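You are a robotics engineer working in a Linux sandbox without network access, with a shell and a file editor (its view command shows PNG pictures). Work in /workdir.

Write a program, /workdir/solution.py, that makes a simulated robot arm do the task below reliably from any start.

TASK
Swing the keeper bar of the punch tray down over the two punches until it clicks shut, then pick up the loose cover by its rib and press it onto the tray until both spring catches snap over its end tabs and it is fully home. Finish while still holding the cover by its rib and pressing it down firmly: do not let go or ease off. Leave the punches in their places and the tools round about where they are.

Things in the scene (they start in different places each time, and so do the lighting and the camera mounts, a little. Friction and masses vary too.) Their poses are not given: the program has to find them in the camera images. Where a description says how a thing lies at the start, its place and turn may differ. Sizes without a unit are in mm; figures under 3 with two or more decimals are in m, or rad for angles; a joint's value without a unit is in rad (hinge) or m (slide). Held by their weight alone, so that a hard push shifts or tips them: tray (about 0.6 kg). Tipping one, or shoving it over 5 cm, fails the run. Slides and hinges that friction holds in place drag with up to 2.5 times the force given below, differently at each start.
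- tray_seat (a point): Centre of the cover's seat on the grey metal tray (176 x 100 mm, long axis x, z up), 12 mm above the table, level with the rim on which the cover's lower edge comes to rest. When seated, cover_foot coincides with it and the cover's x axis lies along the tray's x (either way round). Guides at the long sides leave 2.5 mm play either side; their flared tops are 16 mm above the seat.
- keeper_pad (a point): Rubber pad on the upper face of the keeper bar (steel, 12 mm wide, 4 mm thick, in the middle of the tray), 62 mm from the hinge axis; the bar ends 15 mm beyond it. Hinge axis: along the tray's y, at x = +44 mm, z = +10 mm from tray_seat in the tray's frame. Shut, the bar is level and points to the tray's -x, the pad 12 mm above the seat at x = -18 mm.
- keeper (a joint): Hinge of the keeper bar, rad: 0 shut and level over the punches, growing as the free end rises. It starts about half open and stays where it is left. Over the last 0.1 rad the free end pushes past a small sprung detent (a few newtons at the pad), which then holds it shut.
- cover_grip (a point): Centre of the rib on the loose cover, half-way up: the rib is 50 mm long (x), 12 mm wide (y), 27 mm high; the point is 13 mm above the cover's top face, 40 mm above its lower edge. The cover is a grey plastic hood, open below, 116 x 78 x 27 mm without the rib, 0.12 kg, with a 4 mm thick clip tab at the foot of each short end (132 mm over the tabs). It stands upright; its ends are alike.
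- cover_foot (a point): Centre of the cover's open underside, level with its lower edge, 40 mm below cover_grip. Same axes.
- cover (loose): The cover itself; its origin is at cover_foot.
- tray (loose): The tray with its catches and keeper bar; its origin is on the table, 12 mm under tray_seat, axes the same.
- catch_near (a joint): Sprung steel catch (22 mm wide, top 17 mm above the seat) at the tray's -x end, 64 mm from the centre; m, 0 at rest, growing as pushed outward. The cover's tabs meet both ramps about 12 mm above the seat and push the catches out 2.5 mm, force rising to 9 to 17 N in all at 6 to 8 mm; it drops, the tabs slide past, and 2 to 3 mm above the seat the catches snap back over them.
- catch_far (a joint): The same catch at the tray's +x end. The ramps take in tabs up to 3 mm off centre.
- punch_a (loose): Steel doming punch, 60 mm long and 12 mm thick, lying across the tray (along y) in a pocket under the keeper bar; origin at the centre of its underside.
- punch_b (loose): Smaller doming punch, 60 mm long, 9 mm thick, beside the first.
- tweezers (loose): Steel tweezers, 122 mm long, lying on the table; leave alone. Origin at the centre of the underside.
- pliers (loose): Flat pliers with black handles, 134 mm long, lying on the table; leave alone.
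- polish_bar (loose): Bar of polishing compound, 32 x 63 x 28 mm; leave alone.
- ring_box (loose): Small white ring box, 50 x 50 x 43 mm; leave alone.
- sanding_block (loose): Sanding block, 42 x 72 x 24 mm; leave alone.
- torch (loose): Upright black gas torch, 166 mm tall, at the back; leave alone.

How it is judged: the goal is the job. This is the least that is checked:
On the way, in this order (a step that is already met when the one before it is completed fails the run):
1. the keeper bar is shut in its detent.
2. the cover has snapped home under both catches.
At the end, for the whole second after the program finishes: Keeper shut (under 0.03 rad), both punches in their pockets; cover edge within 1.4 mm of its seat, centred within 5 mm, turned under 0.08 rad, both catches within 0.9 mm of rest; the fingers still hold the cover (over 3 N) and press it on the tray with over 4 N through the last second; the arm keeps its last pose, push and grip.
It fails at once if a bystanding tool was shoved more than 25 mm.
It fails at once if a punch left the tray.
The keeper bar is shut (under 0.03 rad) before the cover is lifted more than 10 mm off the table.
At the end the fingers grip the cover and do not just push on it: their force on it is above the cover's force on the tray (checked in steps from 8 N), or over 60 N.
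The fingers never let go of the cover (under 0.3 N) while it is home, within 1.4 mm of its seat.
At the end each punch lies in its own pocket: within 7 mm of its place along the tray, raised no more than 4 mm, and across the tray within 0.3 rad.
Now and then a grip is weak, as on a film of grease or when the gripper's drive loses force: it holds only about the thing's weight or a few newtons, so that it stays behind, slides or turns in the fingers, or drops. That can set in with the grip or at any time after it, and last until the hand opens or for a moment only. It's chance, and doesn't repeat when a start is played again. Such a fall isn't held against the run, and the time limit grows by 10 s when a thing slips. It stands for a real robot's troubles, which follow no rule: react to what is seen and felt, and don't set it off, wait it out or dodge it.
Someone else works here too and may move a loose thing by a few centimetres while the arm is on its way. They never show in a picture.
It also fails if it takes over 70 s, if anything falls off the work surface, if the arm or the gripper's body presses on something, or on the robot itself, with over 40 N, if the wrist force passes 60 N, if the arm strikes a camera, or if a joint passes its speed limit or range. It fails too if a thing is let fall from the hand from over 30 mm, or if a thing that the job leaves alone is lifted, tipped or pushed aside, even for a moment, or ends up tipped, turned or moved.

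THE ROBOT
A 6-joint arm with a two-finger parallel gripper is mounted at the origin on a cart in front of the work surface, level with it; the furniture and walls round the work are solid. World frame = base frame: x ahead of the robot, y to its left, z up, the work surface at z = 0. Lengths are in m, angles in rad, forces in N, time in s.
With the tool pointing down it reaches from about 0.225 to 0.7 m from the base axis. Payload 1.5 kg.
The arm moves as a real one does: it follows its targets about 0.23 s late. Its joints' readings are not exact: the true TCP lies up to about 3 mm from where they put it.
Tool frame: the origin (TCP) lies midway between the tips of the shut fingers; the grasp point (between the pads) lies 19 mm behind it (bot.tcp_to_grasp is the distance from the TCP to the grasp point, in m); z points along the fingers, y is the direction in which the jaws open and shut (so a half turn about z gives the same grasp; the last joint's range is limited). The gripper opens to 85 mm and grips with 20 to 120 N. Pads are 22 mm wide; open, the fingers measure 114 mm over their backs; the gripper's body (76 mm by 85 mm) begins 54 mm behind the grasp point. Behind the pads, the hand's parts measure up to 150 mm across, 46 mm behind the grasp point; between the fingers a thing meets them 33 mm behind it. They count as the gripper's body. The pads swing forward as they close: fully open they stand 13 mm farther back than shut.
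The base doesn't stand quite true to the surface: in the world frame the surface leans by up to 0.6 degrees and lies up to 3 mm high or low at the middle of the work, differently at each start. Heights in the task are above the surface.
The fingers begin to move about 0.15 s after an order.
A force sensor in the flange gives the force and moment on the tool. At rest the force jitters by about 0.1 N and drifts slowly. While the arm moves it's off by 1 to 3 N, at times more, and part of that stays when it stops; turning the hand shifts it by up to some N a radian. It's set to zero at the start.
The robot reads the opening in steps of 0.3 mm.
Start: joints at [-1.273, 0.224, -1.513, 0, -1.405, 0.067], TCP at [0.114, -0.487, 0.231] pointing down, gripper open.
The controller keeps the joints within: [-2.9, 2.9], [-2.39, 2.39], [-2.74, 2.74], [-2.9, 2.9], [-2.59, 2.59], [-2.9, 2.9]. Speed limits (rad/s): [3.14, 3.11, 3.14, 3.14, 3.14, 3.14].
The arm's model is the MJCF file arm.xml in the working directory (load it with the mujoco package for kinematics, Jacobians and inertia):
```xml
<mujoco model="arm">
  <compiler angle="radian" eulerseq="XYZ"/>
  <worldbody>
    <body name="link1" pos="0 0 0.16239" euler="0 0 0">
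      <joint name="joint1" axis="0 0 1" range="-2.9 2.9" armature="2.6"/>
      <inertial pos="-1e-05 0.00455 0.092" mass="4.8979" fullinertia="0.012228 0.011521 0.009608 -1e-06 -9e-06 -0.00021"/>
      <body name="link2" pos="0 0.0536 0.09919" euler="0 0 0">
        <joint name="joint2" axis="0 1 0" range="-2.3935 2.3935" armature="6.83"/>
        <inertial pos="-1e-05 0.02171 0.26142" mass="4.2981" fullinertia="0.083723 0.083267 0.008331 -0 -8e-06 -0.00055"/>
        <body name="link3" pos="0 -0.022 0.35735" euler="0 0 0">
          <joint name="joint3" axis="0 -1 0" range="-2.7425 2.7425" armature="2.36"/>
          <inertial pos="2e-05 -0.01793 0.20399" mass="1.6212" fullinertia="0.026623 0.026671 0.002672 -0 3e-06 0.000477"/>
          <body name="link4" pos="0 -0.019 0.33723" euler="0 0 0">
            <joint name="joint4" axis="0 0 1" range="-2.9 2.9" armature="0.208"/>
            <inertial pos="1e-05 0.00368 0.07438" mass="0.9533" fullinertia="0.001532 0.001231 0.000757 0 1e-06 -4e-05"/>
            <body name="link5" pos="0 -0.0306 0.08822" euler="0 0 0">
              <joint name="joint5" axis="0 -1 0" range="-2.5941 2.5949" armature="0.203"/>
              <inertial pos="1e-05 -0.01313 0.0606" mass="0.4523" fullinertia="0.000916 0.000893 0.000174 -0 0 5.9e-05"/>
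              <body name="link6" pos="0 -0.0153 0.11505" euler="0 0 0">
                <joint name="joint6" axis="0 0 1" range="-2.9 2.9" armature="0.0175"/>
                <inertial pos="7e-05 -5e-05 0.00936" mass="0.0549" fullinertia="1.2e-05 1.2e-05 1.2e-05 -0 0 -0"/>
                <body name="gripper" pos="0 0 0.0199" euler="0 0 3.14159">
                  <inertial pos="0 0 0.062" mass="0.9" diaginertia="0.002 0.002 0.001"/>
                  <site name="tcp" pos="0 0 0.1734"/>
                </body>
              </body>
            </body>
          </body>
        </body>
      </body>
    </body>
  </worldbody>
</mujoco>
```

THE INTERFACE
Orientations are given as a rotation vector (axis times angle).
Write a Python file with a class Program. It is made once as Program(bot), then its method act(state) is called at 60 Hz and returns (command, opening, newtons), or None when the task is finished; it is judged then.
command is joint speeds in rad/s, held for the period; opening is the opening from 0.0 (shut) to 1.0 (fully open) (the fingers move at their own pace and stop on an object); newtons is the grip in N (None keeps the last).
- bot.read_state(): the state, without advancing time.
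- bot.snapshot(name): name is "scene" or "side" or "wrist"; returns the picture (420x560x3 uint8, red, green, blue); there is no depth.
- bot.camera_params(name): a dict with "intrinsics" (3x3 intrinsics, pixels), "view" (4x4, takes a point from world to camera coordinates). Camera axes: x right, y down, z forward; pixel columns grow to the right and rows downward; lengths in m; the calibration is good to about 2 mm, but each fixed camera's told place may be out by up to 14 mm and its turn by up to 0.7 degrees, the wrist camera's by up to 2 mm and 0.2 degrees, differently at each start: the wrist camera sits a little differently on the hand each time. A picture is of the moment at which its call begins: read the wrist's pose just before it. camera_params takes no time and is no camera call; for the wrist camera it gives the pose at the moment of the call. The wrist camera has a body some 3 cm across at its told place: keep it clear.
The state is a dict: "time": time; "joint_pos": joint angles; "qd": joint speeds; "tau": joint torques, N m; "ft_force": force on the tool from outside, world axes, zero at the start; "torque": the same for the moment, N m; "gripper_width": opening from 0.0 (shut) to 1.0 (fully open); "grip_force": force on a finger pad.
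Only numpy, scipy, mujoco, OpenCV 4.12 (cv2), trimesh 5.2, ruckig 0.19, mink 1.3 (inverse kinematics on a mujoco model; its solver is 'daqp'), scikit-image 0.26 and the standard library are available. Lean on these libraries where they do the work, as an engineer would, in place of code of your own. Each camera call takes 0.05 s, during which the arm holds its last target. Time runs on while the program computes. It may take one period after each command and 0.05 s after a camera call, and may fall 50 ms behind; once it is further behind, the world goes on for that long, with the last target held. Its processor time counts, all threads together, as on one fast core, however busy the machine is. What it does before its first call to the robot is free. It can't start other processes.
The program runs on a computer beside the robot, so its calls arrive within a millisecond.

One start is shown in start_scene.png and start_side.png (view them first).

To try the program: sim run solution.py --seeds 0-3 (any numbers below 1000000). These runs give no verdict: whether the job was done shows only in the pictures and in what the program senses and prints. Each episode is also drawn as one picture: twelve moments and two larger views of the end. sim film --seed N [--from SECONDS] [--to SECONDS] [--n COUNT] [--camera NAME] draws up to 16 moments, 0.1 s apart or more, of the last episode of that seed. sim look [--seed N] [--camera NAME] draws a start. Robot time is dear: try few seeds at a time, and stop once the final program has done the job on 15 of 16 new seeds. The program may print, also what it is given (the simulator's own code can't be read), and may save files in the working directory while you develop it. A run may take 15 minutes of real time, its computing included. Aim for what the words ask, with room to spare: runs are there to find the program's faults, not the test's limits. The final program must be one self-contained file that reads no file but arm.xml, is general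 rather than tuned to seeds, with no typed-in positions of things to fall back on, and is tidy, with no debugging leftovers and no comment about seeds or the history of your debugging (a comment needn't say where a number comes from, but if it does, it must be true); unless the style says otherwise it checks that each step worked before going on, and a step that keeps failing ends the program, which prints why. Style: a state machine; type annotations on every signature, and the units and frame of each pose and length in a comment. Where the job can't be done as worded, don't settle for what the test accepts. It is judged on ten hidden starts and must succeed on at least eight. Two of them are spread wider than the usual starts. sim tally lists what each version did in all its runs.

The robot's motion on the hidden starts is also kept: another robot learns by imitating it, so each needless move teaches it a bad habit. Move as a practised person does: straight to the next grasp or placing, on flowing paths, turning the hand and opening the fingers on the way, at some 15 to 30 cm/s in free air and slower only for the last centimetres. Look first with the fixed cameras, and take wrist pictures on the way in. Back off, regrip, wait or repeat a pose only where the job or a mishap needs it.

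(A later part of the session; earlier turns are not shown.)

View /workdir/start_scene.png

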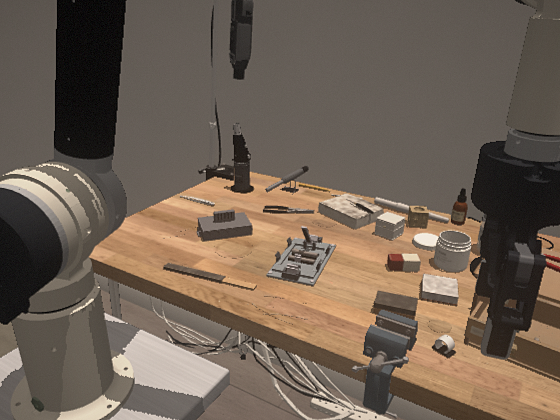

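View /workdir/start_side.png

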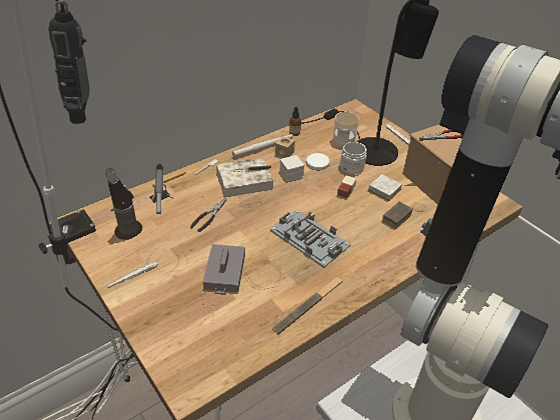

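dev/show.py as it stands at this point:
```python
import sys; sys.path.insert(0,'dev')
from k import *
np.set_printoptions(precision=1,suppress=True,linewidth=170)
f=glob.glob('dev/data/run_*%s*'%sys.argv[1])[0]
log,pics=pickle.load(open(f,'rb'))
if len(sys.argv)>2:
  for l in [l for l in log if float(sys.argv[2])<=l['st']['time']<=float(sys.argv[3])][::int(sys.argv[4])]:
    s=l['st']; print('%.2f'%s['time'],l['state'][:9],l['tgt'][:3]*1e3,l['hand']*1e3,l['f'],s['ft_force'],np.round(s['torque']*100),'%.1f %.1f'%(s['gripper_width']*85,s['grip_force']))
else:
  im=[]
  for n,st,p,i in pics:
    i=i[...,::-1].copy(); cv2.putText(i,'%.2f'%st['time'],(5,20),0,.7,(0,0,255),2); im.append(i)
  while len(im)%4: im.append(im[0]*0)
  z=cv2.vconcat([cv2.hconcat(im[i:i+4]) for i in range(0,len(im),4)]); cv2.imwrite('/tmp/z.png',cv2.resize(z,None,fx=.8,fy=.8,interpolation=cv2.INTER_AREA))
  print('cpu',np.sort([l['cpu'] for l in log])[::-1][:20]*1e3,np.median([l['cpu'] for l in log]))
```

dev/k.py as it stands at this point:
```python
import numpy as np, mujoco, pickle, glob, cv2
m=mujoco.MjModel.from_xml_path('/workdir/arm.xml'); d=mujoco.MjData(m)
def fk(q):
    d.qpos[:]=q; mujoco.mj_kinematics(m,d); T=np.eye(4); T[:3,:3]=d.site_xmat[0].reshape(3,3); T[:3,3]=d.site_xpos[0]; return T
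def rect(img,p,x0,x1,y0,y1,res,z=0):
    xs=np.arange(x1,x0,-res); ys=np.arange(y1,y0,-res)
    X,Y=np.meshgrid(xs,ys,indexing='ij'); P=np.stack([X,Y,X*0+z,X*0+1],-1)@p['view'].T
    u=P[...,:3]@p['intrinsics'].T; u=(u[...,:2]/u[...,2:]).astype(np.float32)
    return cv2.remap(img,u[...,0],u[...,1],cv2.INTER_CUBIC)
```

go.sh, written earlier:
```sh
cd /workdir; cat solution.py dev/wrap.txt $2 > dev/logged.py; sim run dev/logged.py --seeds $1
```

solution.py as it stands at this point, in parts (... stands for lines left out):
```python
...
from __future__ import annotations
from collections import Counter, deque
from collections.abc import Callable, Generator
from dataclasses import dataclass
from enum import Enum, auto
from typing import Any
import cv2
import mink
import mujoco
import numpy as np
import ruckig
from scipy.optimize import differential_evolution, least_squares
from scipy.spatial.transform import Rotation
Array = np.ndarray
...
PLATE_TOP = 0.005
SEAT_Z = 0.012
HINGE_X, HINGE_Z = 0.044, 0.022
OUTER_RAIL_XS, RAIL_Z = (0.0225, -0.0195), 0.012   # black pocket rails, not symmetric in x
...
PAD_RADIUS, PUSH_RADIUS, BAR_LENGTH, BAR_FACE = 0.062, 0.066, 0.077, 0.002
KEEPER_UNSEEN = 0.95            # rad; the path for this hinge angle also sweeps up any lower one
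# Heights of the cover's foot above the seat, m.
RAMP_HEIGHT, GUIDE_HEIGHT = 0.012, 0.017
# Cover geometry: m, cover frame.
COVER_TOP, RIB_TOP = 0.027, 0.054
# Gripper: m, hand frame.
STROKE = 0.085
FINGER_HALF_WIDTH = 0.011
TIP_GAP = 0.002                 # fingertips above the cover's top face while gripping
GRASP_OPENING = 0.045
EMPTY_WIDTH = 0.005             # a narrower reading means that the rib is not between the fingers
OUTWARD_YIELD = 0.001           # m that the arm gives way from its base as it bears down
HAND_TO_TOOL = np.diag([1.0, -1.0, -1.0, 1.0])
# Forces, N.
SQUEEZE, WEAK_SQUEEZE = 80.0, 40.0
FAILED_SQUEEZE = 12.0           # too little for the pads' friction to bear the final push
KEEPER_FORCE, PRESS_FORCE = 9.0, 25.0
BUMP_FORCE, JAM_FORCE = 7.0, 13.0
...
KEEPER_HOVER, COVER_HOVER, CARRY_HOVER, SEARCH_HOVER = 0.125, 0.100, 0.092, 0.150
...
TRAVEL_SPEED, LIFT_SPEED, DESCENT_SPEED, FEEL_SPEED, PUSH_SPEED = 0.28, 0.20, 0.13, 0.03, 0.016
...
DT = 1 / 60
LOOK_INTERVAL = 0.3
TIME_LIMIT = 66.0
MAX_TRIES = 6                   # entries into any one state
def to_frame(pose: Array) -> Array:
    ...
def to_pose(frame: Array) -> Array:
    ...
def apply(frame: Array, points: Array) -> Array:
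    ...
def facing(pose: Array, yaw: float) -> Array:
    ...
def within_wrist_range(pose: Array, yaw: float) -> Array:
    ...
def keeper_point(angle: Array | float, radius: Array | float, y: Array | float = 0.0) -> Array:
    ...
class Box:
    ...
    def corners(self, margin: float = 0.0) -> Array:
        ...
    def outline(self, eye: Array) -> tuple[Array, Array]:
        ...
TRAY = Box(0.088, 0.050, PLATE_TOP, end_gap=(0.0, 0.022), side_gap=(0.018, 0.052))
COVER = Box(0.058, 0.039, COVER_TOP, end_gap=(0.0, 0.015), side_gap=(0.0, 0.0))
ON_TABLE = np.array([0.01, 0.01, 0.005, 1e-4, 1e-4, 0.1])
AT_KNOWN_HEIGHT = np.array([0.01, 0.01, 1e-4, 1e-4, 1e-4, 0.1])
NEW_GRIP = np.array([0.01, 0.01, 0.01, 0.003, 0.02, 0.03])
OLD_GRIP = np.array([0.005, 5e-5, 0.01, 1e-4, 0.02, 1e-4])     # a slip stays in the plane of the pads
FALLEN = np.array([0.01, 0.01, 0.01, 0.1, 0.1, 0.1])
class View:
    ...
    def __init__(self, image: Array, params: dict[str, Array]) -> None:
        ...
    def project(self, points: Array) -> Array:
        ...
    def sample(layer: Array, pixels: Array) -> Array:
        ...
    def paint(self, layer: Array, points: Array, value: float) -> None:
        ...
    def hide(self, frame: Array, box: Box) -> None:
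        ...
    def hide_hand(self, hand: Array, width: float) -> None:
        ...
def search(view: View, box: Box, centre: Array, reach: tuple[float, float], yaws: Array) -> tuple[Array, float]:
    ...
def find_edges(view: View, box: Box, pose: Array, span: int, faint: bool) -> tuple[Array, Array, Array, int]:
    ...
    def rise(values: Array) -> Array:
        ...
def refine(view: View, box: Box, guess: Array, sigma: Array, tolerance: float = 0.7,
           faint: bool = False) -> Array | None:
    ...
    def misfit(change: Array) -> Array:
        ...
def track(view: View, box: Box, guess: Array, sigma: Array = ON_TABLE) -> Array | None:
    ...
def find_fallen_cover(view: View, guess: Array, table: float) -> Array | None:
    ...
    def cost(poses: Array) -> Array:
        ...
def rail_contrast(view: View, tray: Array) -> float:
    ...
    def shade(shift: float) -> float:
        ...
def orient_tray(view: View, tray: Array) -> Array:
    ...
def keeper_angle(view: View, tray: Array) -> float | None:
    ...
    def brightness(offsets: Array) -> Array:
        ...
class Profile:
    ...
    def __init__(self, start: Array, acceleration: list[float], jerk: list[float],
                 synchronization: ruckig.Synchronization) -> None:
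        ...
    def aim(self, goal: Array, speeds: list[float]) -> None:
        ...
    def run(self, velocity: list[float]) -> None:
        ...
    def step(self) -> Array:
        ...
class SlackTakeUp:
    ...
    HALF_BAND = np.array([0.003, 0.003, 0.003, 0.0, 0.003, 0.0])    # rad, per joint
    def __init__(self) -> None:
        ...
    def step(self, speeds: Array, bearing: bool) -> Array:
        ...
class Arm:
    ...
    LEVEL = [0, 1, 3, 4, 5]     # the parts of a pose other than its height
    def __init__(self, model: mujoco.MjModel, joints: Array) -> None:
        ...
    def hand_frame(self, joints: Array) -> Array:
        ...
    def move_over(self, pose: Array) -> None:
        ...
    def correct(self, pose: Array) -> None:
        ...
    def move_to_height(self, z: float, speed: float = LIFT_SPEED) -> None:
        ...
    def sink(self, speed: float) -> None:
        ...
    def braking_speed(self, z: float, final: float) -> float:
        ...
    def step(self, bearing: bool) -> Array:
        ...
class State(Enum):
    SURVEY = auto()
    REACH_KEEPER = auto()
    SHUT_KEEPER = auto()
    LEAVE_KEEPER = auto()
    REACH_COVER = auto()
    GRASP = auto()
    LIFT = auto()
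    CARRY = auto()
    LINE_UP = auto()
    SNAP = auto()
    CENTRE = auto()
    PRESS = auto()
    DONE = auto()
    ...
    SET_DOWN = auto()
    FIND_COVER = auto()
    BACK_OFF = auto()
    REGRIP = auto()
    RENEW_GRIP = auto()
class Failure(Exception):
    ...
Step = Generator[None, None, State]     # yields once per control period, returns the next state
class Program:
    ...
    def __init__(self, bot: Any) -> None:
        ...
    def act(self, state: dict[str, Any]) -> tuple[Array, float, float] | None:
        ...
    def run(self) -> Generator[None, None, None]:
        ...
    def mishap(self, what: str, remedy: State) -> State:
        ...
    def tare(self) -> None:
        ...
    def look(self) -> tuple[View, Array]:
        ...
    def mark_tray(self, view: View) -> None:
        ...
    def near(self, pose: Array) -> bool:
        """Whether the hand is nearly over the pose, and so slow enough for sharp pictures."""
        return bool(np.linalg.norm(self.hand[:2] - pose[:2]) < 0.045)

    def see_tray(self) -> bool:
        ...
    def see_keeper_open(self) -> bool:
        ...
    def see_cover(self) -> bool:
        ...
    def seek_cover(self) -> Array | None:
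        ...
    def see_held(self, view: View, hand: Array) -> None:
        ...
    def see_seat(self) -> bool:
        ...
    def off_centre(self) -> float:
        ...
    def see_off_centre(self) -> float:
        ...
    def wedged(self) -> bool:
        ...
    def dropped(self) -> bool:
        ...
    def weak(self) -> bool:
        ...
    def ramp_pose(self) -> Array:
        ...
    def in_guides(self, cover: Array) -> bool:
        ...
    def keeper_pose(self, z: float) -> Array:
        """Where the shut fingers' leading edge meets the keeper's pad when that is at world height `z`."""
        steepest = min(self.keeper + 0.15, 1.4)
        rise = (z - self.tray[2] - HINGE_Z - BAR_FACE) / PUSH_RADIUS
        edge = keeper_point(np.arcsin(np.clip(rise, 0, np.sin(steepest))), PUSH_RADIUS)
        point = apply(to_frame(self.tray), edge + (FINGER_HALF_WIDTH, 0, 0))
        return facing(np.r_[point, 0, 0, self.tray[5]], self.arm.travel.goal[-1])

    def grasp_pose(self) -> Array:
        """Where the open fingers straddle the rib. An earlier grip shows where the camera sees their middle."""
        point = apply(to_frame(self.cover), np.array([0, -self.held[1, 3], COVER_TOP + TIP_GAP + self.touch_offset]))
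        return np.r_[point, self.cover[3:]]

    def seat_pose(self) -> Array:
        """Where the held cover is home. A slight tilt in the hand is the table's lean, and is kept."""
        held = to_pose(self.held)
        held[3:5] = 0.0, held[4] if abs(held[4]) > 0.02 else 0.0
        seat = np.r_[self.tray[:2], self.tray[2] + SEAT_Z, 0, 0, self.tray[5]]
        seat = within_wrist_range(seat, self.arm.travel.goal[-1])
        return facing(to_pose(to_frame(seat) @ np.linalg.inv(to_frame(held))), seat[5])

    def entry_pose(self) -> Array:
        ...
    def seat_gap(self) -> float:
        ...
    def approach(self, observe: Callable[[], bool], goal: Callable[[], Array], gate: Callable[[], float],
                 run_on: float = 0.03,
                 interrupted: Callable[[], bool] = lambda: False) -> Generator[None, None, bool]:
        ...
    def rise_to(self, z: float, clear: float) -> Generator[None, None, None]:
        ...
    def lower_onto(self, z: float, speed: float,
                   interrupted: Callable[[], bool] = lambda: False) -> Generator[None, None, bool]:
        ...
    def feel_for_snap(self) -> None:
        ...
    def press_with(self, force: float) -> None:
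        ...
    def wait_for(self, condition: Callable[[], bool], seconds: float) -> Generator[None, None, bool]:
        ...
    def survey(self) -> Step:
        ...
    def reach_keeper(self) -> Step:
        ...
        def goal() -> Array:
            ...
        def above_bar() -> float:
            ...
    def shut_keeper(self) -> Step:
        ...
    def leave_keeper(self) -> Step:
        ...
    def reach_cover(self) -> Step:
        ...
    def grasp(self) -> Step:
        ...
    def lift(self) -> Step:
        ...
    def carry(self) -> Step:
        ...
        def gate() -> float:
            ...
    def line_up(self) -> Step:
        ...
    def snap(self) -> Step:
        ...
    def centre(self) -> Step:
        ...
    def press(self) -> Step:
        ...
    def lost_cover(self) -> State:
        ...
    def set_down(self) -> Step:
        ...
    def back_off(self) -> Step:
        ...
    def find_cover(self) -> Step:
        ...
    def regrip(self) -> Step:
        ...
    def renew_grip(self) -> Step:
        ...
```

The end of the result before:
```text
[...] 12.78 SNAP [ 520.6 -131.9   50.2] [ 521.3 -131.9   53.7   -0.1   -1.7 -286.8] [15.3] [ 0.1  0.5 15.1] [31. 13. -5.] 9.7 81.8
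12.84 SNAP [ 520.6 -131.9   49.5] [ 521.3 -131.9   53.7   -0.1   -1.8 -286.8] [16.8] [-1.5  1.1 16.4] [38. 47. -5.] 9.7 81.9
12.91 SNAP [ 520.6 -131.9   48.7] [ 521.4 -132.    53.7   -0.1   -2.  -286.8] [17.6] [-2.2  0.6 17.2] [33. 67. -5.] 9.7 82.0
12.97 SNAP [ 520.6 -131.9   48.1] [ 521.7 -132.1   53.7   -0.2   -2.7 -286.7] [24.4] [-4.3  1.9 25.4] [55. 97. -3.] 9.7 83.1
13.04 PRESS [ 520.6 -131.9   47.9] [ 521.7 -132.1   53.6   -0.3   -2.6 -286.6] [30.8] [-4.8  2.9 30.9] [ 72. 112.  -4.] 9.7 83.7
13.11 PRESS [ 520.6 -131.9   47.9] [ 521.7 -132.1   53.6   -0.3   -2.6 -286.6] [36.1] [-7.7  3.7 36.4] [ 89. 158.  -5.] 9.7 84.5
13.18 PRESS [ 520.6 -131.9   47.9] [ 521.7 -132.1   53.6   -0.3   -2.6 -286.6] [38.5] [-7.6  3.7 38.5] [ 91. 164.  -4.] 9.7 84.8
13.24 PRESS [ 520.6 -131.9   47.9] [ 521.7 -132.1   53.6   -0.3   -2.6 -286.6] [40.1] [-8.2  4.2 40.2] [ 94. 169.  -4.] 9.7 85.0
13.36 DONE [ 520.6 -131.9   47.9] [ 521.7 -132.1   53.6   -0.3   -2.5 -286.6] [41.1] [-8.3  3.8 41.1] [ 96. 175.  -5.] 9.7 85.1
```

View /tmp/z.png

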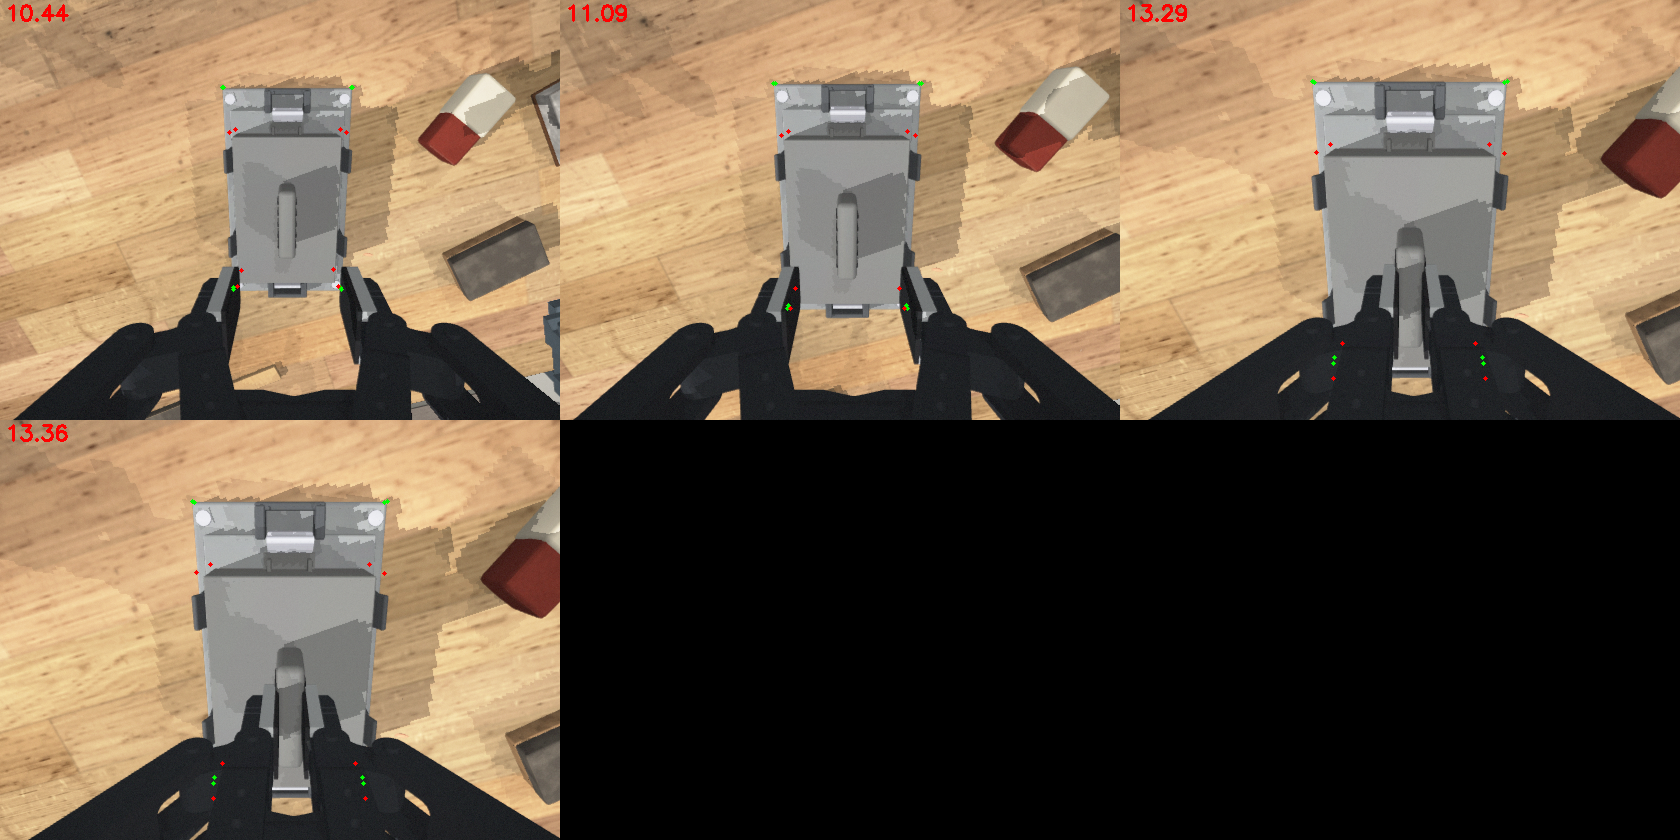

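```bash
cd /workdir && awk 'length>120{print FILENAME":"FNR": "length}' solution.py; python - <<'E'
import ast,re,collections
src=open('solution.py').read(); t=ast.parse(src)
names=collections.Counter(re.findall(r'[A-Za-z_]\w*',src))
print('once:',[n for n,c in names.items() if c==1 and (n.isupper() or any(isinstance(x,(ast.FunctionDef,ast.ClassDef)) and x.name==n for x in ast.walk(t)))])
for f in ast.walk(t):
    if isinstance(f,ast.FunctionDef):
        if f.returns is None or any(a.annotation is None and a.arg!='self' for a in f.args.args): print('untyped',f.name)
E
grep -n "near(\|seed\|debug\|TODO" solution.py; sim run solution.py --seeds 100-103
```

```text
once: ['INTER_LINEAR', 'MORPH_ELLIPSE', 'TM_CCORR', 'CV_32F', 'DIST_L2', 'SE3', 'Program', 'act', 'survey', 'reach_keeper', 'shut_keeper', 'leave_keeper', 'reach_cover', 'grasp', 'carry', 'line_up', 'set_down', 'back_off', 'find_cover', 'regrip', 'renew_grip']
575:    def near(self, pose: Array) -> bool:
612:            cover = track(view, COVER, self.cover, ON_TABLE if self.near(self.cover) else AT_KNOWN_HEIGHT)
627:            hidden = self.near(self.tray) and rail_contrast(view, self.tray) < 0.3
seed 100: ran (12.12 s)
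  peaks (forces smoothed over 0.04 s; joint_speed as a share of its limit): {'wrist_N': 41.31, 'joint_speed': 0.34}
  printed:
    Done after 10.8 s: the cover is home, pressed with 29 N.
seed 101: ran (12.6 s)
  peaks (forces smoothed over 0.04 s; joint_speed as a share of its limit): {'wrist_N': 28.12, 'joint_speed': 0.19}
  printed:
    Done after 11.3 s: the cover is home, pressed with 28 N.
seed 102: ran (14.35 s)
  peaks (forces smoothed over 0.04 s; joint_speed as a share of its limit): {'wrist_N': 26.88, 'joint_speed': 0.35}; upsets: ['cover was moved 26 mm at 2.1 s']
  printed:
    Done after 13.1 s: the cover is home, pressed with 27 N.
seed 103: ran (14.85 s)
  peaks (forces smoothed over 0.04 s; joint_speed as a share of its limit): {'wrist_N': 25.29, 'joint_speed': 0.29}; upsets: ['cover was moved 18 mm at 5.2 s']
  printed:
    Done after 13.6 s: the cover is home, pressed with 26 N.
seed 100 drawn, picture: /workdir/pics/film_55_100.png
seed 101 drawn, picture: /workdir/pics/film_55_101.png
seed 102 drawn, picture: /workdir/pics/film_55_102.png
seed 103 drawn, picture: /workdir/pics/film_55_103.png
4 run
```

View /workdir/pics/film_55_100.png

```bash
cd /workdir && python -c "
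import cv2; print(cv2.imread('pics/film_55_100.png').shape)"; sim film --help 2>&1 | head -20
```

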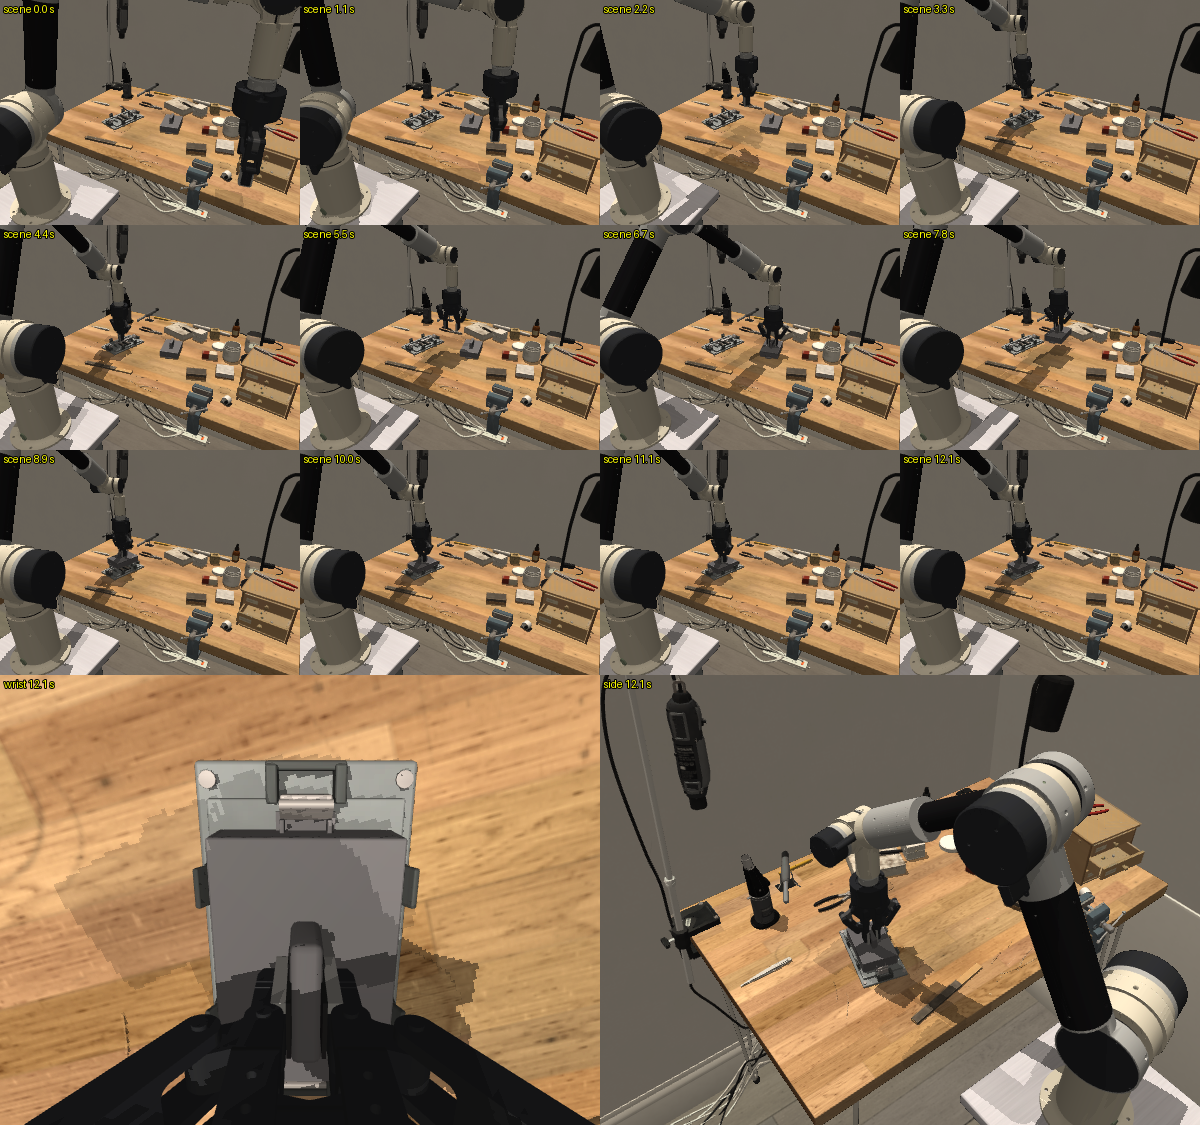

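```text
(1125, 1200, 3)
usage: sim film [-h] [--seed SEED] [--from START] [--to STOP] [--n N]
                [--camera CAMERA]

options:
  -h, --help       show this help message and exit
  --seed SEED
  --from START
  --to STOP
  --n N
  --camera CAMERA
```

```bash
cd /workdir && sh dev/go.sh 100 | grep -v "survey\| seat "; python - <<'E'
import glob,pickle,numpy as np,subprocess
f=sorted(glob.glob('dev/data/run_*'))[-1]; log,_=pickle.load(open(f,'rb'))
F=[np.linalg.norm(l['st']['ft_force']) for l in log]; t=log[int(np.argmax(F))]['st']['time']
print(subprocess.getoutput('python dev/show.py %s %f %f 3'%(f[-12:-4],t-.8,t+.5)))
E
```

```text
seed 100: ran (12.73 s)
  peaks (forces smoothed over 0.04 s; joint_speed as a share of its limit): {'wrist_N': 41.31, 'joint_speed': 0.34}
  printed:
      2.68 keeper True 524.1 94.5 1.3 -265.1 0.76
      3.27 keeper True 523.3 91.0 -0.5 -266.0 0.76
      5.37 cover True 580.6 -137.5 -0.5 -0.0 0.0 244.8
      5.90 cover True 577.9 -133.1 -2.5 0.0 -0.0 231.3
      7.22 held -0.9 -1.0 -27.2 1.9 3.7 -2.3
      8.70 held -1.3 -1.0 -32.0 1.9 8.6 -2.3
      9.88 off -3.7 F 4
      11.32 off -0.1 F 25
    Done after 11.4 s: the cover is home, pressed with 25 N.
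      FINAL cover in tray 0.2 0.1 12.2 2.9 6.5 -2.2 snapped True peak 24.7 35264429.pkl
    SURVEY 0.0, REACH_KEEPER 0.1, SHUT_KEEPER 3.3, LEAVE_KEEPER 4.2, REACH_COVER 4.9, GRASP 6.4, LIFT 6.8, CARRY 7.3, LINE_UP 8.7, SNAP 8.8, CENTRE 9.7, PRESS 10.5, DONE 11.4
      touch 0.8 gap 0.2 grip 87 xyerr 0.1 0.0
seed 100 drawn, picture: /workdir/pics/film_56_100.png
1 run
6.00 REACH_COV [ 580.4 -137.2   56.2] [ 575.6 -126.    74.     3.2    7.3  237.6] [0.4] [3.5 4.7 0.9] [ 2. -4. -1.] 45.1 0.0
6.05 REACH_COV [ 579.6 -136.2   49.7] [ 576.2 -129.    68.7    3.4    7.8  240.8] [1.1] [2.7 4.4 1.8] [ 4. -3.  2.] 45.1 0.0
6.10 REACH_COV [ 578.7 -134.9   43.2] [ 576.9 -131.    64.     3.2    7.1  242.7] [0.2] [2.9 4.4 0.8] [ 3. -1.  2.] 45.1 0.0
6.15 REACH_COV [ 578.  -133.7   36.8] [ 578.3 -132.    59.8    2.1    4.6  243.7] [0.6] [2.2 4.1 1.2] [ 5. -1.  1.] 45.1 0.0
6.20 REACH_COV [ 577.9 -133.2   31.6] [ 580.4 -132.4   55.9    0.2    0.3  243.7] [0.5] [3.6 5.4 1.3] [ 7. -5.  1.] 45.1 0.0
6.25 REACH_COV [ 577.9 -133.1   28.5] [ 581.7 -132.6   51.4   -1.3   -3.1  243.6] [0.9] [4.  4.5 1.4] [ 5. -6.  0.] 45.1 0.0
6.30 REACH_COV [ 577.9 -133.1   27.4] [ 581.2 -132.5   45.6   -1.3   -3.2  241.8] [0.9] [2.8 5.  1.5] [ 4. -4. -1.] 45.1 0.0
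6.35 REACH_COV [ 577.9 -133.1   27.3] [ 579.9 -132.3   39.5   -0.5   -1.3  239.5] [0.7] [3.9 4.6 1. ] [ 6. -3.  2.] 45.1 0.0
6.40 GRASP [ 577.9 -133.1   27.3] [ 578.7 -132.1   34.4    0.4    0.6  237.7] [-0.1] [2.8 5.  0.2] [ 6. -2.  1.] 45.1 0.0
6.45 GRASP [ 577.9 -133.1   27.3] [ 578.  -132.    30.7    0.8    1.6  236.3] [-0.9] [ 3.2  5.  -0.5] [ 5. -3.  1.] 45.1 0.0
6.50 GRASP [ 577.9 -133.1   27.3] [ 577.8 -132.    28.6    0.8    1.6  235.4] [-0.1] [3.  5.  0.6] [ 5. -3.  2.] 45.1 0.0
6.55 GRASP [ 577.9 -133.1   27.3] [ 578.  -132.    27.6    0.5    0.9  234.7] [-0.1] [3.  4.7 0.5] [ 5. -3.  1.] 43.6 0.0
6.60 GRASP [ 577.9 -133.1   27.3] [ 578.2 -132.    27.2    0.1    0.1  234.2] [-0.] [3.1 5.1 0.6] [ 4. -3.  2.] 36.6 0.0
6.65 GRASP [ 577.9 -133.1   27.3] [ 578.5 -132.1   27.4   -0.2   -0.7  233.9] [12.1] [ 2.3  6.7 14.2] [37. 15.  2.] 29.3 6.8
6.70 GRASP [ 577.9 -133.1   27.3] [ 578.8 -132.2   27.8   -1.    -1.3  234.1] [24.3] [ 5.1 -0.2 25.9] [-68.  -1.  -2.] 22.1 12.0
6.75 GRASP [ 577.9 -133.1   27.3] [ 579.  -132.5   28.    -2.    -1.6  234.5] [41.1] [ 2.   5.1 45.4] [ 7. 30. -1.] 14.5 24.3
6.80 LIFT [ 577.9 -133.1   27.3] [ 579.1 -132.5   28.1   -2.1   -1.7  234.2] [43.] [-3.2  9.5 44.7] [122. 118.  -5.] 10.6 95.5
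6.85 LIFT [ 577.9 -133.1   28.3] [ 579.1 -132.5   28.2   -2.    -1.7  234.1] [40.2] [-2.4  9.8 40.9] [129. 103.  -4.] 10.6 94.5
6.90 LIFT [ 577.9 -133.1   31.1] [ 579.  -132.5   28.2   -2.    -1.7  234.2] [40.3] [-2.6  9.6 40.8] [125. 105.  -5.] 10.6 94.5
6.95 LIFT [ 577.9 -133.1   36.2] [ 579.1 -132.5   28.2   -2.    -1.7  234.2] [40.2] [-2.4  9.8 40.7] [127. 103.  -5.] 10.6 94.5
7.00 LIFT [ 577.9 -133.1   43.6] [ 579.  -132.5   28.2   -2.1   -1.9  234.1] [30.4] [ 0.5  8.6 28.4] [103.  56.  -3.] 10.6 91.9
7.05 LIFT [ 577.8 -133.1   52.8] [ 579.1 -132.5   28.3   -2.1   -2.1  234.1] [13.] [ 4.2  6.7 10.1] [ 68. -12.  -3.] 10.6 88.0
7.10 LIFT [ 577.8 -132.7   62.7] [ 578.5 -132.5   28.6   -1.6   -0.8  234. ] [-2.8] [ 3.9  4.6 -2.5] [ 4. -7.  2.] 10.6 86.9
7.15 LIFT [ 577.5 -131.5   72.3] [ 576.4 -132.1   30.6    0.7    4.7  234. ] [-2.6] [ 3.3  4.3 -2.1] [ 4. -4.  2.] 10.6 86.9
7.20 LIFT [ 576.9 -129.    80.4] [ 574.3 -131.8   35.3    3.    10.   233.6] [-3.4] [ 2.2  4.8 -3.2] [6. 2. 2.] 10.6 86.9
7.30 CARRY [ 575.8 -124.7   86.2] [ 575.3 -131.9   52.9    1.6    6.9  229.4] [-1.7] [ 3.1  3.6 -0.7] [ 7. -5.  0.] 10.6 86.9
```

```bash
cd /workdir && python - <<'E'
import glob,pickle,numpy as np
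seen=set()
for f in sorted(glob.glob('dev/data/run_*'))[-60:]:
    try: log,_=pickle.load(open(f,'rb'))
    except Exception: continue
    if 'held' not in log[0]: continue
    G=[i for i,l in enumerate(log) if l['state']=='GRASP']; C=[l for l in log if l['state']=='CARRY']
    if not G or not C: continue
    g=log[G[0]]; key=tuple(np.round(g['tray'][:2],2))
    if key in seen: continue
    seen.add(key)
    L=next(l for l in log[G[0]:] if l['state']!='GRASP')
    F=max(l['f'][0] for l in log[G[0]:G[0]+45]); hz=C[0]['held'][2,3]
    print(f[-12:-4],'tray z %.1f cover z %.1f  hand %.1f held %.1f  => table %.1f  err_cover %.1f err_tray %.1f F %.0f  dist %.0f'%(g['tray'][2]*1e3,g['cover'][2]*1e3,L['hand'][2]*1e3,hz*1e3,(L['hand'][2]+hz)*1e3,(g['cover'][2]-L['hand'][2]-hz)*1e3,(g['tray'][2]-L['hand'][2]-hz)*1e3,F,1e3*np.linalg.norm(g['tray'][:2]-g['cover'][:2])))
E
```

```text
64297309 tray z 2.2 cover z 0.3  hand 31.0 held -30.9  => table 0.1  err_cover 0.2 err_tray 2.1 F 13  dist 309
64505929 tray z -0.4 cover z -1.6  hand 27.7 held -29.4  => table -1.7  err_cover 0.2 err_tray 1.4 F 18  dist 283
64505989 tray z 0.6 cover z 1.2  hand 31.7 held -30.3  => table 1.3  err_cover -0.1 err_tray -0.7 F 11  dist 407
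26664925 tray z 1.7 cover z 2.7  hand 35.2 held -32.3  => table 2.9  err_cover -0.1 err_tray -1.1 F 12  dist 196
15434544 tray z -0.2 cover z -1.3  hand 30.2 held -31.6  => table -1.5  err_cover 0.2 err_tray 1.2 F 14  dist 254
31337319 tray z 4.7 cover z 2.8  hand 31.8 held -28.8  => table 3.0  err_cover -0.2 err_tray 1.7 F 17  dist 164
38883612 tray z 1.6 cover z 1.4  hand 31.3 held -29.7  => table 1.6  err_cover -0.2 err_tray -0.0 F 12  dist 208
56567851 tray z 5.8 cover z 5.2  hand 33.4 held -28.3  => table 5.2  err_cover 0.1 err_tray 0.6 F 13  dist 269
36352137 tray z 1.9 cover z 1.1  hand 31.0 held -29.9  => table 1.1  err_cover -0.1 err_tray 0.7 F 16  dist 164
19404217 tray z -2.0 cover z -2.8  hand 27.6 held -29.5  => table -1.9  err_cover -0.9 err_tray -0.1 F 12  dist 292
38412854 tray z 4.9 cover z 2.3  hand 29.4 held -27.3  => table 2.1  err_cover 0.1 err_tray 2.7 F 19  dist 291
17424317 tray z 3.2 cover z 2.2  hand 30.9 held -28.9  => table 1.9  err_cover 0.3 err_tray 1.3 F 11  dist 419
52048397 tray z 4.8 cover z 4.1  hand 32.6 held -29.1  => table 3.5  err_cover 0.6 err_tray 1.2 F 13  dist 225
59601321 tray z 2.9 cover z 3.9  hand 32.9 held -28.5  => table 4.4  err_cover -0.5 err_tray -1.5 F 14  dist 291
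02853978 tray z 5.8 cover z 3.7  hand 31.1 held -27.3  => table 3.8  err_cover -0.1 err_tray 1.9 F 12  dist 208
64103188 tray z -0.1 cover z 0.2  hand 31.9 held -30.6  => table 1.2  err_cover -1.0 err_tray -1.3 F 14  dist 200
65567764 tray z -1.5 cover z 0.6  hand 28.8 held -27.3  => table 1.4  err_cover -0.8 err_tray -2.9 F 10  dist 203
89031023 tray z 3.5 cover z 3.0  hand 31.7 held -28.8  => table 2.9  err_cover 0.1 err_tray 0.6 F 10  dist 184
62891890 tray z -3.9 cover z -2.6  hand 28.9 held -30.6  => table -1.6  err_cover -0.9 err_tray -2.3 F 15  dist 198
79488989 tray z 0.9 cover z -0.6  hand 28.1 held -28.8  => table -0.8  err_cover 0.2 err_tray 1.7 F 9  dist 368
29661430 tray z -1.0 cover z -3.1  hand 26.8 held -30.0  => table -3.2  err_cover 0.2 err_tray 2.2 F 10  dist 354
73013837 tray z 3.0 cover z 1.2  hand 31.2 held -29.2  => table 2.1  err_cover -0.9 err_tray 0.9 F 12  dist 228
84235070 tray z -0.6 cover z -2.1  hand 28.2 held -30.3  => table -2.1  err_cover 0.0 err_tray 1.5 F 12  dist 198
84070222 tray z -0.7 cover z 0.1  hand 30.4 held -30.5  => table -0.0  err_cover 0.1 err_tray -0.7 F 12  dist 336
13420232 tray z 3.1 cover z 1.9  hand 32.3 held -32.8  => table -0.5  err_cover 2.4 err_tray 3.6 F 10  dist 389
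35264429 tray z -0.5 cover z -2.5  hand 28.1 held -27.2  => table 0.9  err_cover -3.4 err_tray -1.4 F 43  dist 231
```

```bash
cd /workdir && cat > dev/cz.py <<'E'
import sys; sys.path.insert(0,'dev'); sys.path.insert(0,'.')
from k import *
import solution as S
np.set_printoptions(precision=1,suppress=True,linewidth=170)
log,pics=pickle.load(open(glob.glob('dev/data/run_*%s*'%sys.argv[1])[0],'rb'))
out=[]
for n,st,p,im in pics:
    if not float(sys.argv[2])<st['time']<float(sys.argv[3]): continue
    l=min(log,key=lambda l:abs(l['st']['time']-st['time']))
    v=S.View(im,p); H=fk(st['joint_pos'])@S.HAND_TO_TOOL; v.hide_hand(H,st['gripper_width']*.085); v.hide(S.to_frame(l['tray']),S.TRAY)
    c=S.track(v,S.COVER,l['cover']); print(st['time'],c*1e3)
    pts,pix,ac,seen=S.find_edges(v,S.COVER,c,3,False); r=np.sum((v.project(S.apply(S.to_frame(c),pts))-pix)*ac,1); print(len(pts),seen,r)
    i=cv2.resize(im[...,::-1],None,fx=2,fy=2,interpolation=cv2.INTER_CUBIC)
    for q in pix: cv2.circle(i,tuple(int(x) for x in q*2+.5),1,(0,0,255),-1)
    out.append(i)
cv2.imwrite('/tmp/z.png',cv2.hconcat(out))
E
python dev/cz.py 35264429 5.2 6.0
```

View /tmp/z.png

```text
5.3667 [ 580.7 -137.3   -0.1   -0.     0.   244.4]
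75 75 [ 0.7  0.2 -0.5 -0.4 -0.  -0.1 -0.1 -0.1 -0.  -0.   0.1  0.2  0.2 -0.1 -0.1 -0.   1.1  0.4  0.3  0.5  0.5  0.4  0.3  0.4 -0.9 -0.2 -0.5 -0.3 -0.6 -0.2 -0.  -0.7  0.2
  0.2  0.2  0.3  0.2 -0.1 -0.   0.3  0.2  0.1  0.2  0.1  0.   0.   0.1 -0.2  0.1  0.1 -0.1 -0.  -0.1  0.3 -0.1  0.2  0.   0.   0.   0.1 -0.2 -0.  -0.2 -0.1 -0.2  0.
 -0.3 -0.1 -0.3 -0.2 -0.2 -0.  -0.2 -0.2 -0. ]
5.9 [ 577.9 -133.1   -2.6    0.    -0.   231.5]
87 87 [-0.1 -0.1 -0.1  0.  -0.1 -0.1 -0.  -0.1  0.1  0.1  0.1  0.   0.   0.1 -0.   0.2 -0.3 -0.2 -0.1  0.2  0.  -0.   0.2  0.2  0.5 -0.1  0.2  0.5  0.3  0.2 -0.  -0.   0.2
 -0.1 -0.1 -0.3 -0.1 -0.1 -0.4 -0.1  0.2  0.  -0.1 -0.4 -0.   0.4  0.  -0.5  0.   0.1 -0.  -0.6 -0.5 -2.1  0.1 -0.  -0.5 -0.5  1.2 -0.1 -0.   0.1  0.1  0.   0.4  0.4
  0.7 -0.  -0.1 -0.  -0.1  0.4  0.4 -0.   0.   0.  -0.   0.4  0.4 -0.  -0.   0.  -0.5 -0.5 -1.7  0.  -0. ]
```

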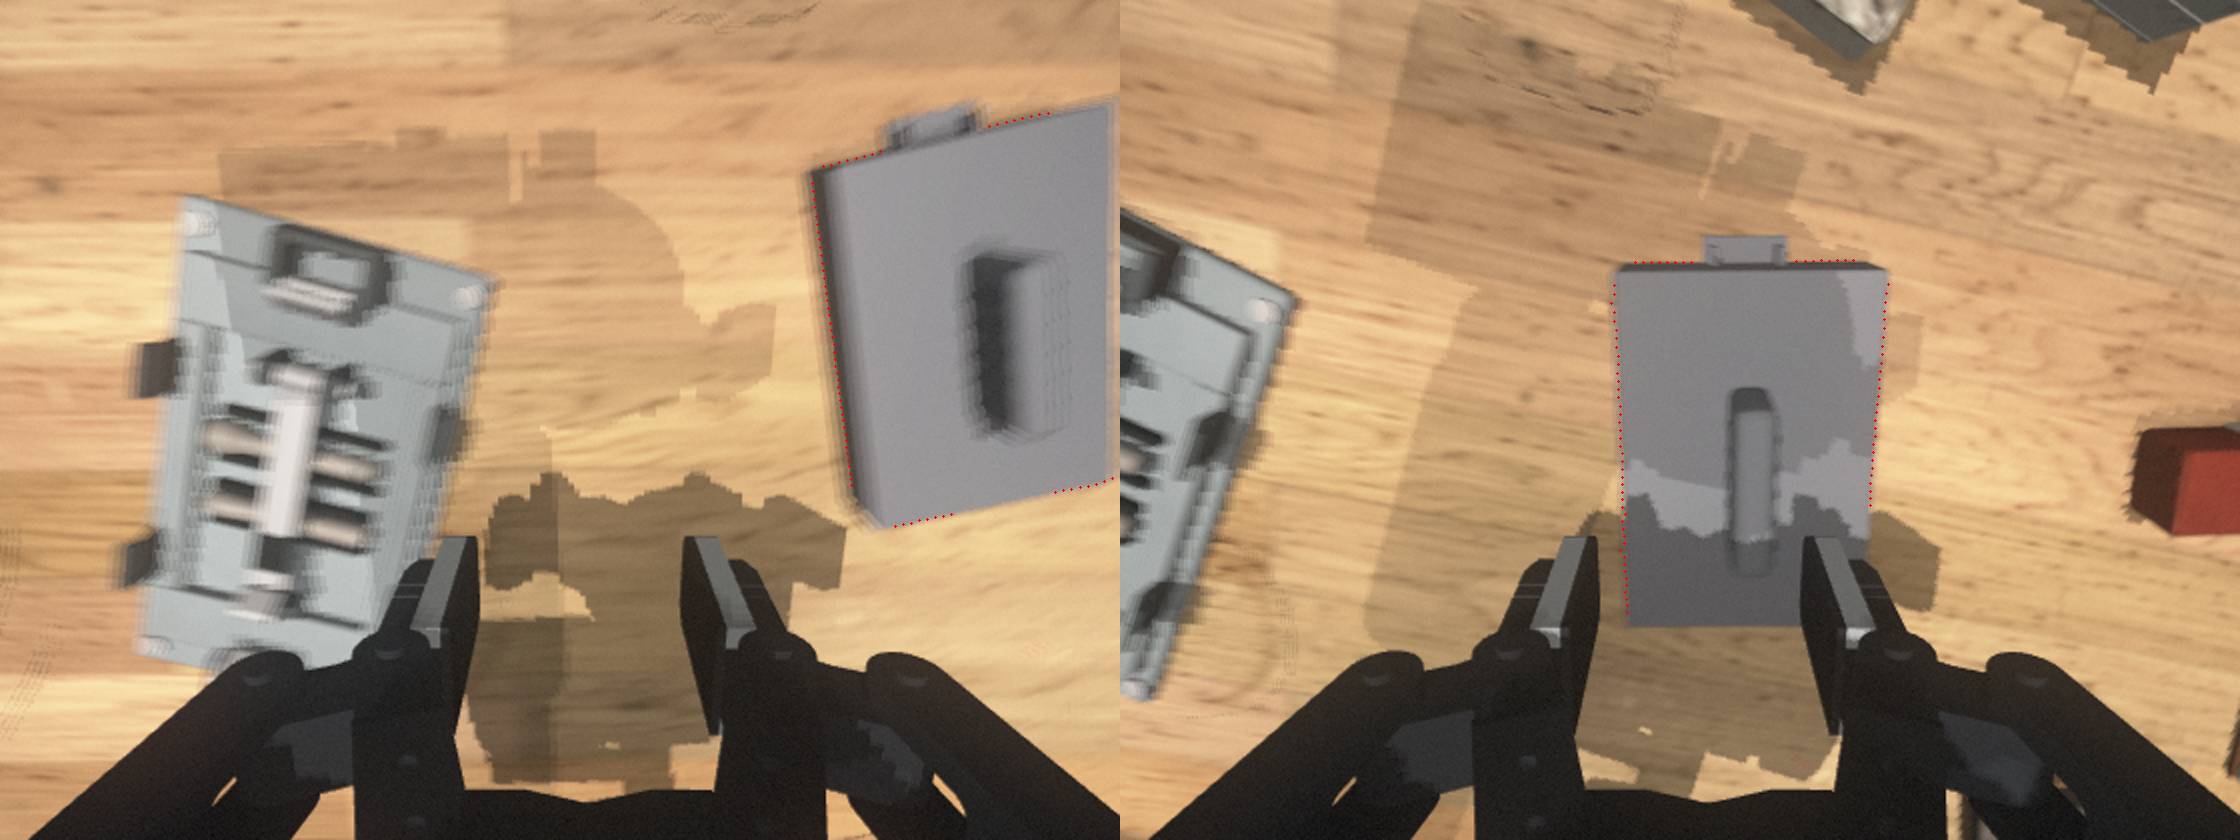

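```bash
cd /workdir && python - <<'E'
import glob,pickle,numpy as np
seen=set(); R=[]
for f in sorted(glob.glob('dev/data/run_*'))[-60:]:
    try: log,pics=pickle.load(open(f,'rb'))
    except Exception: continue
    if 'held' not in log[0]: continue
    G=[i for i,l in enumerate(log) if l['state']=='GRASP']; C=[l for l in log if l['state']=='CARRY']
    if not G or not C: continue
    g=log[G[0]]; key=tuple(np.round(g['tray'][:2],2))
    if key in seen: continue
    seen.add(key)
    L=next(l for l in log[G[0]:] if l['state']!='GRASP'); hz=C[0]['held'][2,3]
    tp=max(p[1]['time'] for p in pics if p[1]['time']<g['st']['time']); i=min(range(len(log)),key=lambda i:abs(log[i]['st']['time']-tp))
    v=(log[i]['hand']-log[i-2]['hand'])/(log[i]['st']['time']-log[i-2]['st']['time']); y=g['cover'][5]
    R.append((abs(-np.sin(y)*v[0]+np.cos(y)*v[1])*1e3,abs(np.cos(y)*v[0]+np.sin(y)*v[1])*1e3,v[2]*1e3,v[5],(g['cover'][2]-L['hand'][2]-hz)*1e3))
for r in sorted(R): print('vy %.0f vx %.0f vz %.0f wz %.2f err %.1f'%r)
E
```

```text
vy 2 vx 64 vz -106 wz 0.03 err 0.3
vy 2 vx 41 vz -94 wz -0.27 err -0.5
vy 4 vx 85 vz -81 wz -0.62 err -0.9
vy 7 vx 5 vz -85 wz 0.00 err -0.9
vy 8 vx 1 vz -54 wz 0.29 err -0.1
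vy 8 vx 44 vz -100 wz 0.51 err -0.1
vy 14 vx 132 vz -90 wz 0.40 err 0.2
vy 15 vx 99 vz -64 wz -0.53 err 0.1
vy 24 vx 15 vz -68 wz 0.09 err -0.8
vy 33 vx 94 vz -106 wz -0.17 err 0.2
vy 33 vx 48 vz -79 wz 0.04 err 0.2
vy 38 vx 7 vz -55 wz -0.37 err -0.2
vy 43 vx 34 vz -104 wz -0.00 err -0.9
vy 53 vx 93 vz -81 wz 0.46 err 0.6
vy 66 vx 110 vz -98 wz -0.24 err 0.2
vy 73 vx 55 vz -121 wz 0.05 err 2.4
vy 73 vx 46 vz -86 wz 0.51 err 0.1
vy 75 vx 75 vz -81 wz -0.61 err -0.2
vy 82 vx 72 vz -97 wz -0.38 err 0.2
vy 83 vx 83 vz -83 wz 0.38 err 0.0
vy 93 vx 80 vz -89 wz -0.02 err -0.1
vy 103 vx 34 vz -104 wz 0.22 err 0.1
vy 105 vx 46 vz -73 wz 0.06 err -1.0
vy 107 vx 22 vz -108 wz 0.31 err 0.1
vy 124 vx 36 vz -90 wz -0.28 err -0.1
vy 126 vx 15 vz -95 wz 0.17 err -3.4
```

```bash
cd /workdir && cat > dev/e23.py <<'E'
exec(open('dev/ed.py').read())
rep("TIP_GAP = 0.002                 #","TIP_GAP = 0.0025                #")
block("    def grasp_pose(self)","    def seat_pose(",'''    def grasp_pose(self) -> Array:
        """Where the open fingers straddle the rib. An earlier grip shows where the camera sees their middle."""
        # Blur can make the cover seem too low, which would jam the closing fingertips on its top.
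        margin = np.clip(self.tray[2] - self.cover[2], 0.0, 0.002)
        tips = np.array([0, -self.held[1, 3], COVER_TOP + TIP_GAP + self.touch_offset + margin])    # m, cover frame
        return np.r_[apply(to_frame(self.cover), tips), self.cover[3:]]

''')
rep('''"""Whether the hand is nearly over the pose, and so slow enough for sharp pictures."""''','''"""Whether the hand is nearly over the pose, and so has a close and fairly sharp view of it."""''')
save()
E
python dev/e23.py; sim run solution.py --seeds 100,104-107
```

```text
seed 100: ran (12.1 s)
  peaks (forces smoothed over 0.04 s; joint_speed as a share of its limit): {'wrist_N': 28.66, 'joint_speed': 0.34}
  printed:
    Done after 10.8 s: the cover is home, pressed with 29 N.
seed 104: ran (12.42 s)
  peaks (forces smoothed over 0.04 s; joint_speed as a share of its limit): {'wrist_N': 27.39, 'joint_speed': 0.22}
  printed:
    Done after 11.1 s: the cover is home, pressed with 27 N.
seed 105: ran (13.73 s)
  peaks (forces smoothed over 0.04 s; joint_speed as a share of its limit): {'wrist_N': 26.34, 'joint_speed': 0.25}; upsets: ['cover was moved 29 mm at 2.2 s']
  printed:
    Done after 12.4 s: the cover is home, pressed with 26 N.
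seed 106: ran (16.0 s)
  peaks (forces smoothed over 0.04 s; joint_speed as a share of its limit): {'wrist_N': 30.73, 'joint_speed': 0.35}
  printed:
    12.6 s: the cover is off centre; going to CENTRE.
    Done after 14.7 s: the cover is home, pressed with 29 N.
seed 107: ran (13.75 s)
  peaks (forces smoothed over 0.04 s; joint_speed as a share of its limit): {'wrist_N': 28.65, 'joint_speed': 0.21}
  printed:
    6.5 s: the grip does not hold the cover; going to SET_DOWN.
    Done after 12.4 s: the cover is home, pressed with 30 N.
seed 100 drawn, picture: /workdir/pics/film_61_100.png
seed 104 drawn, picture: /workdir/pics/film_61_104.png
seed 105 drawn, picture: /workdir/pics/film_61_105.png
seed 106 drawn, picture: /workdir/pics/film_61_106.png
seed 107 drawn, picture: /workdir/pics/film_61_107.png
5 run
```

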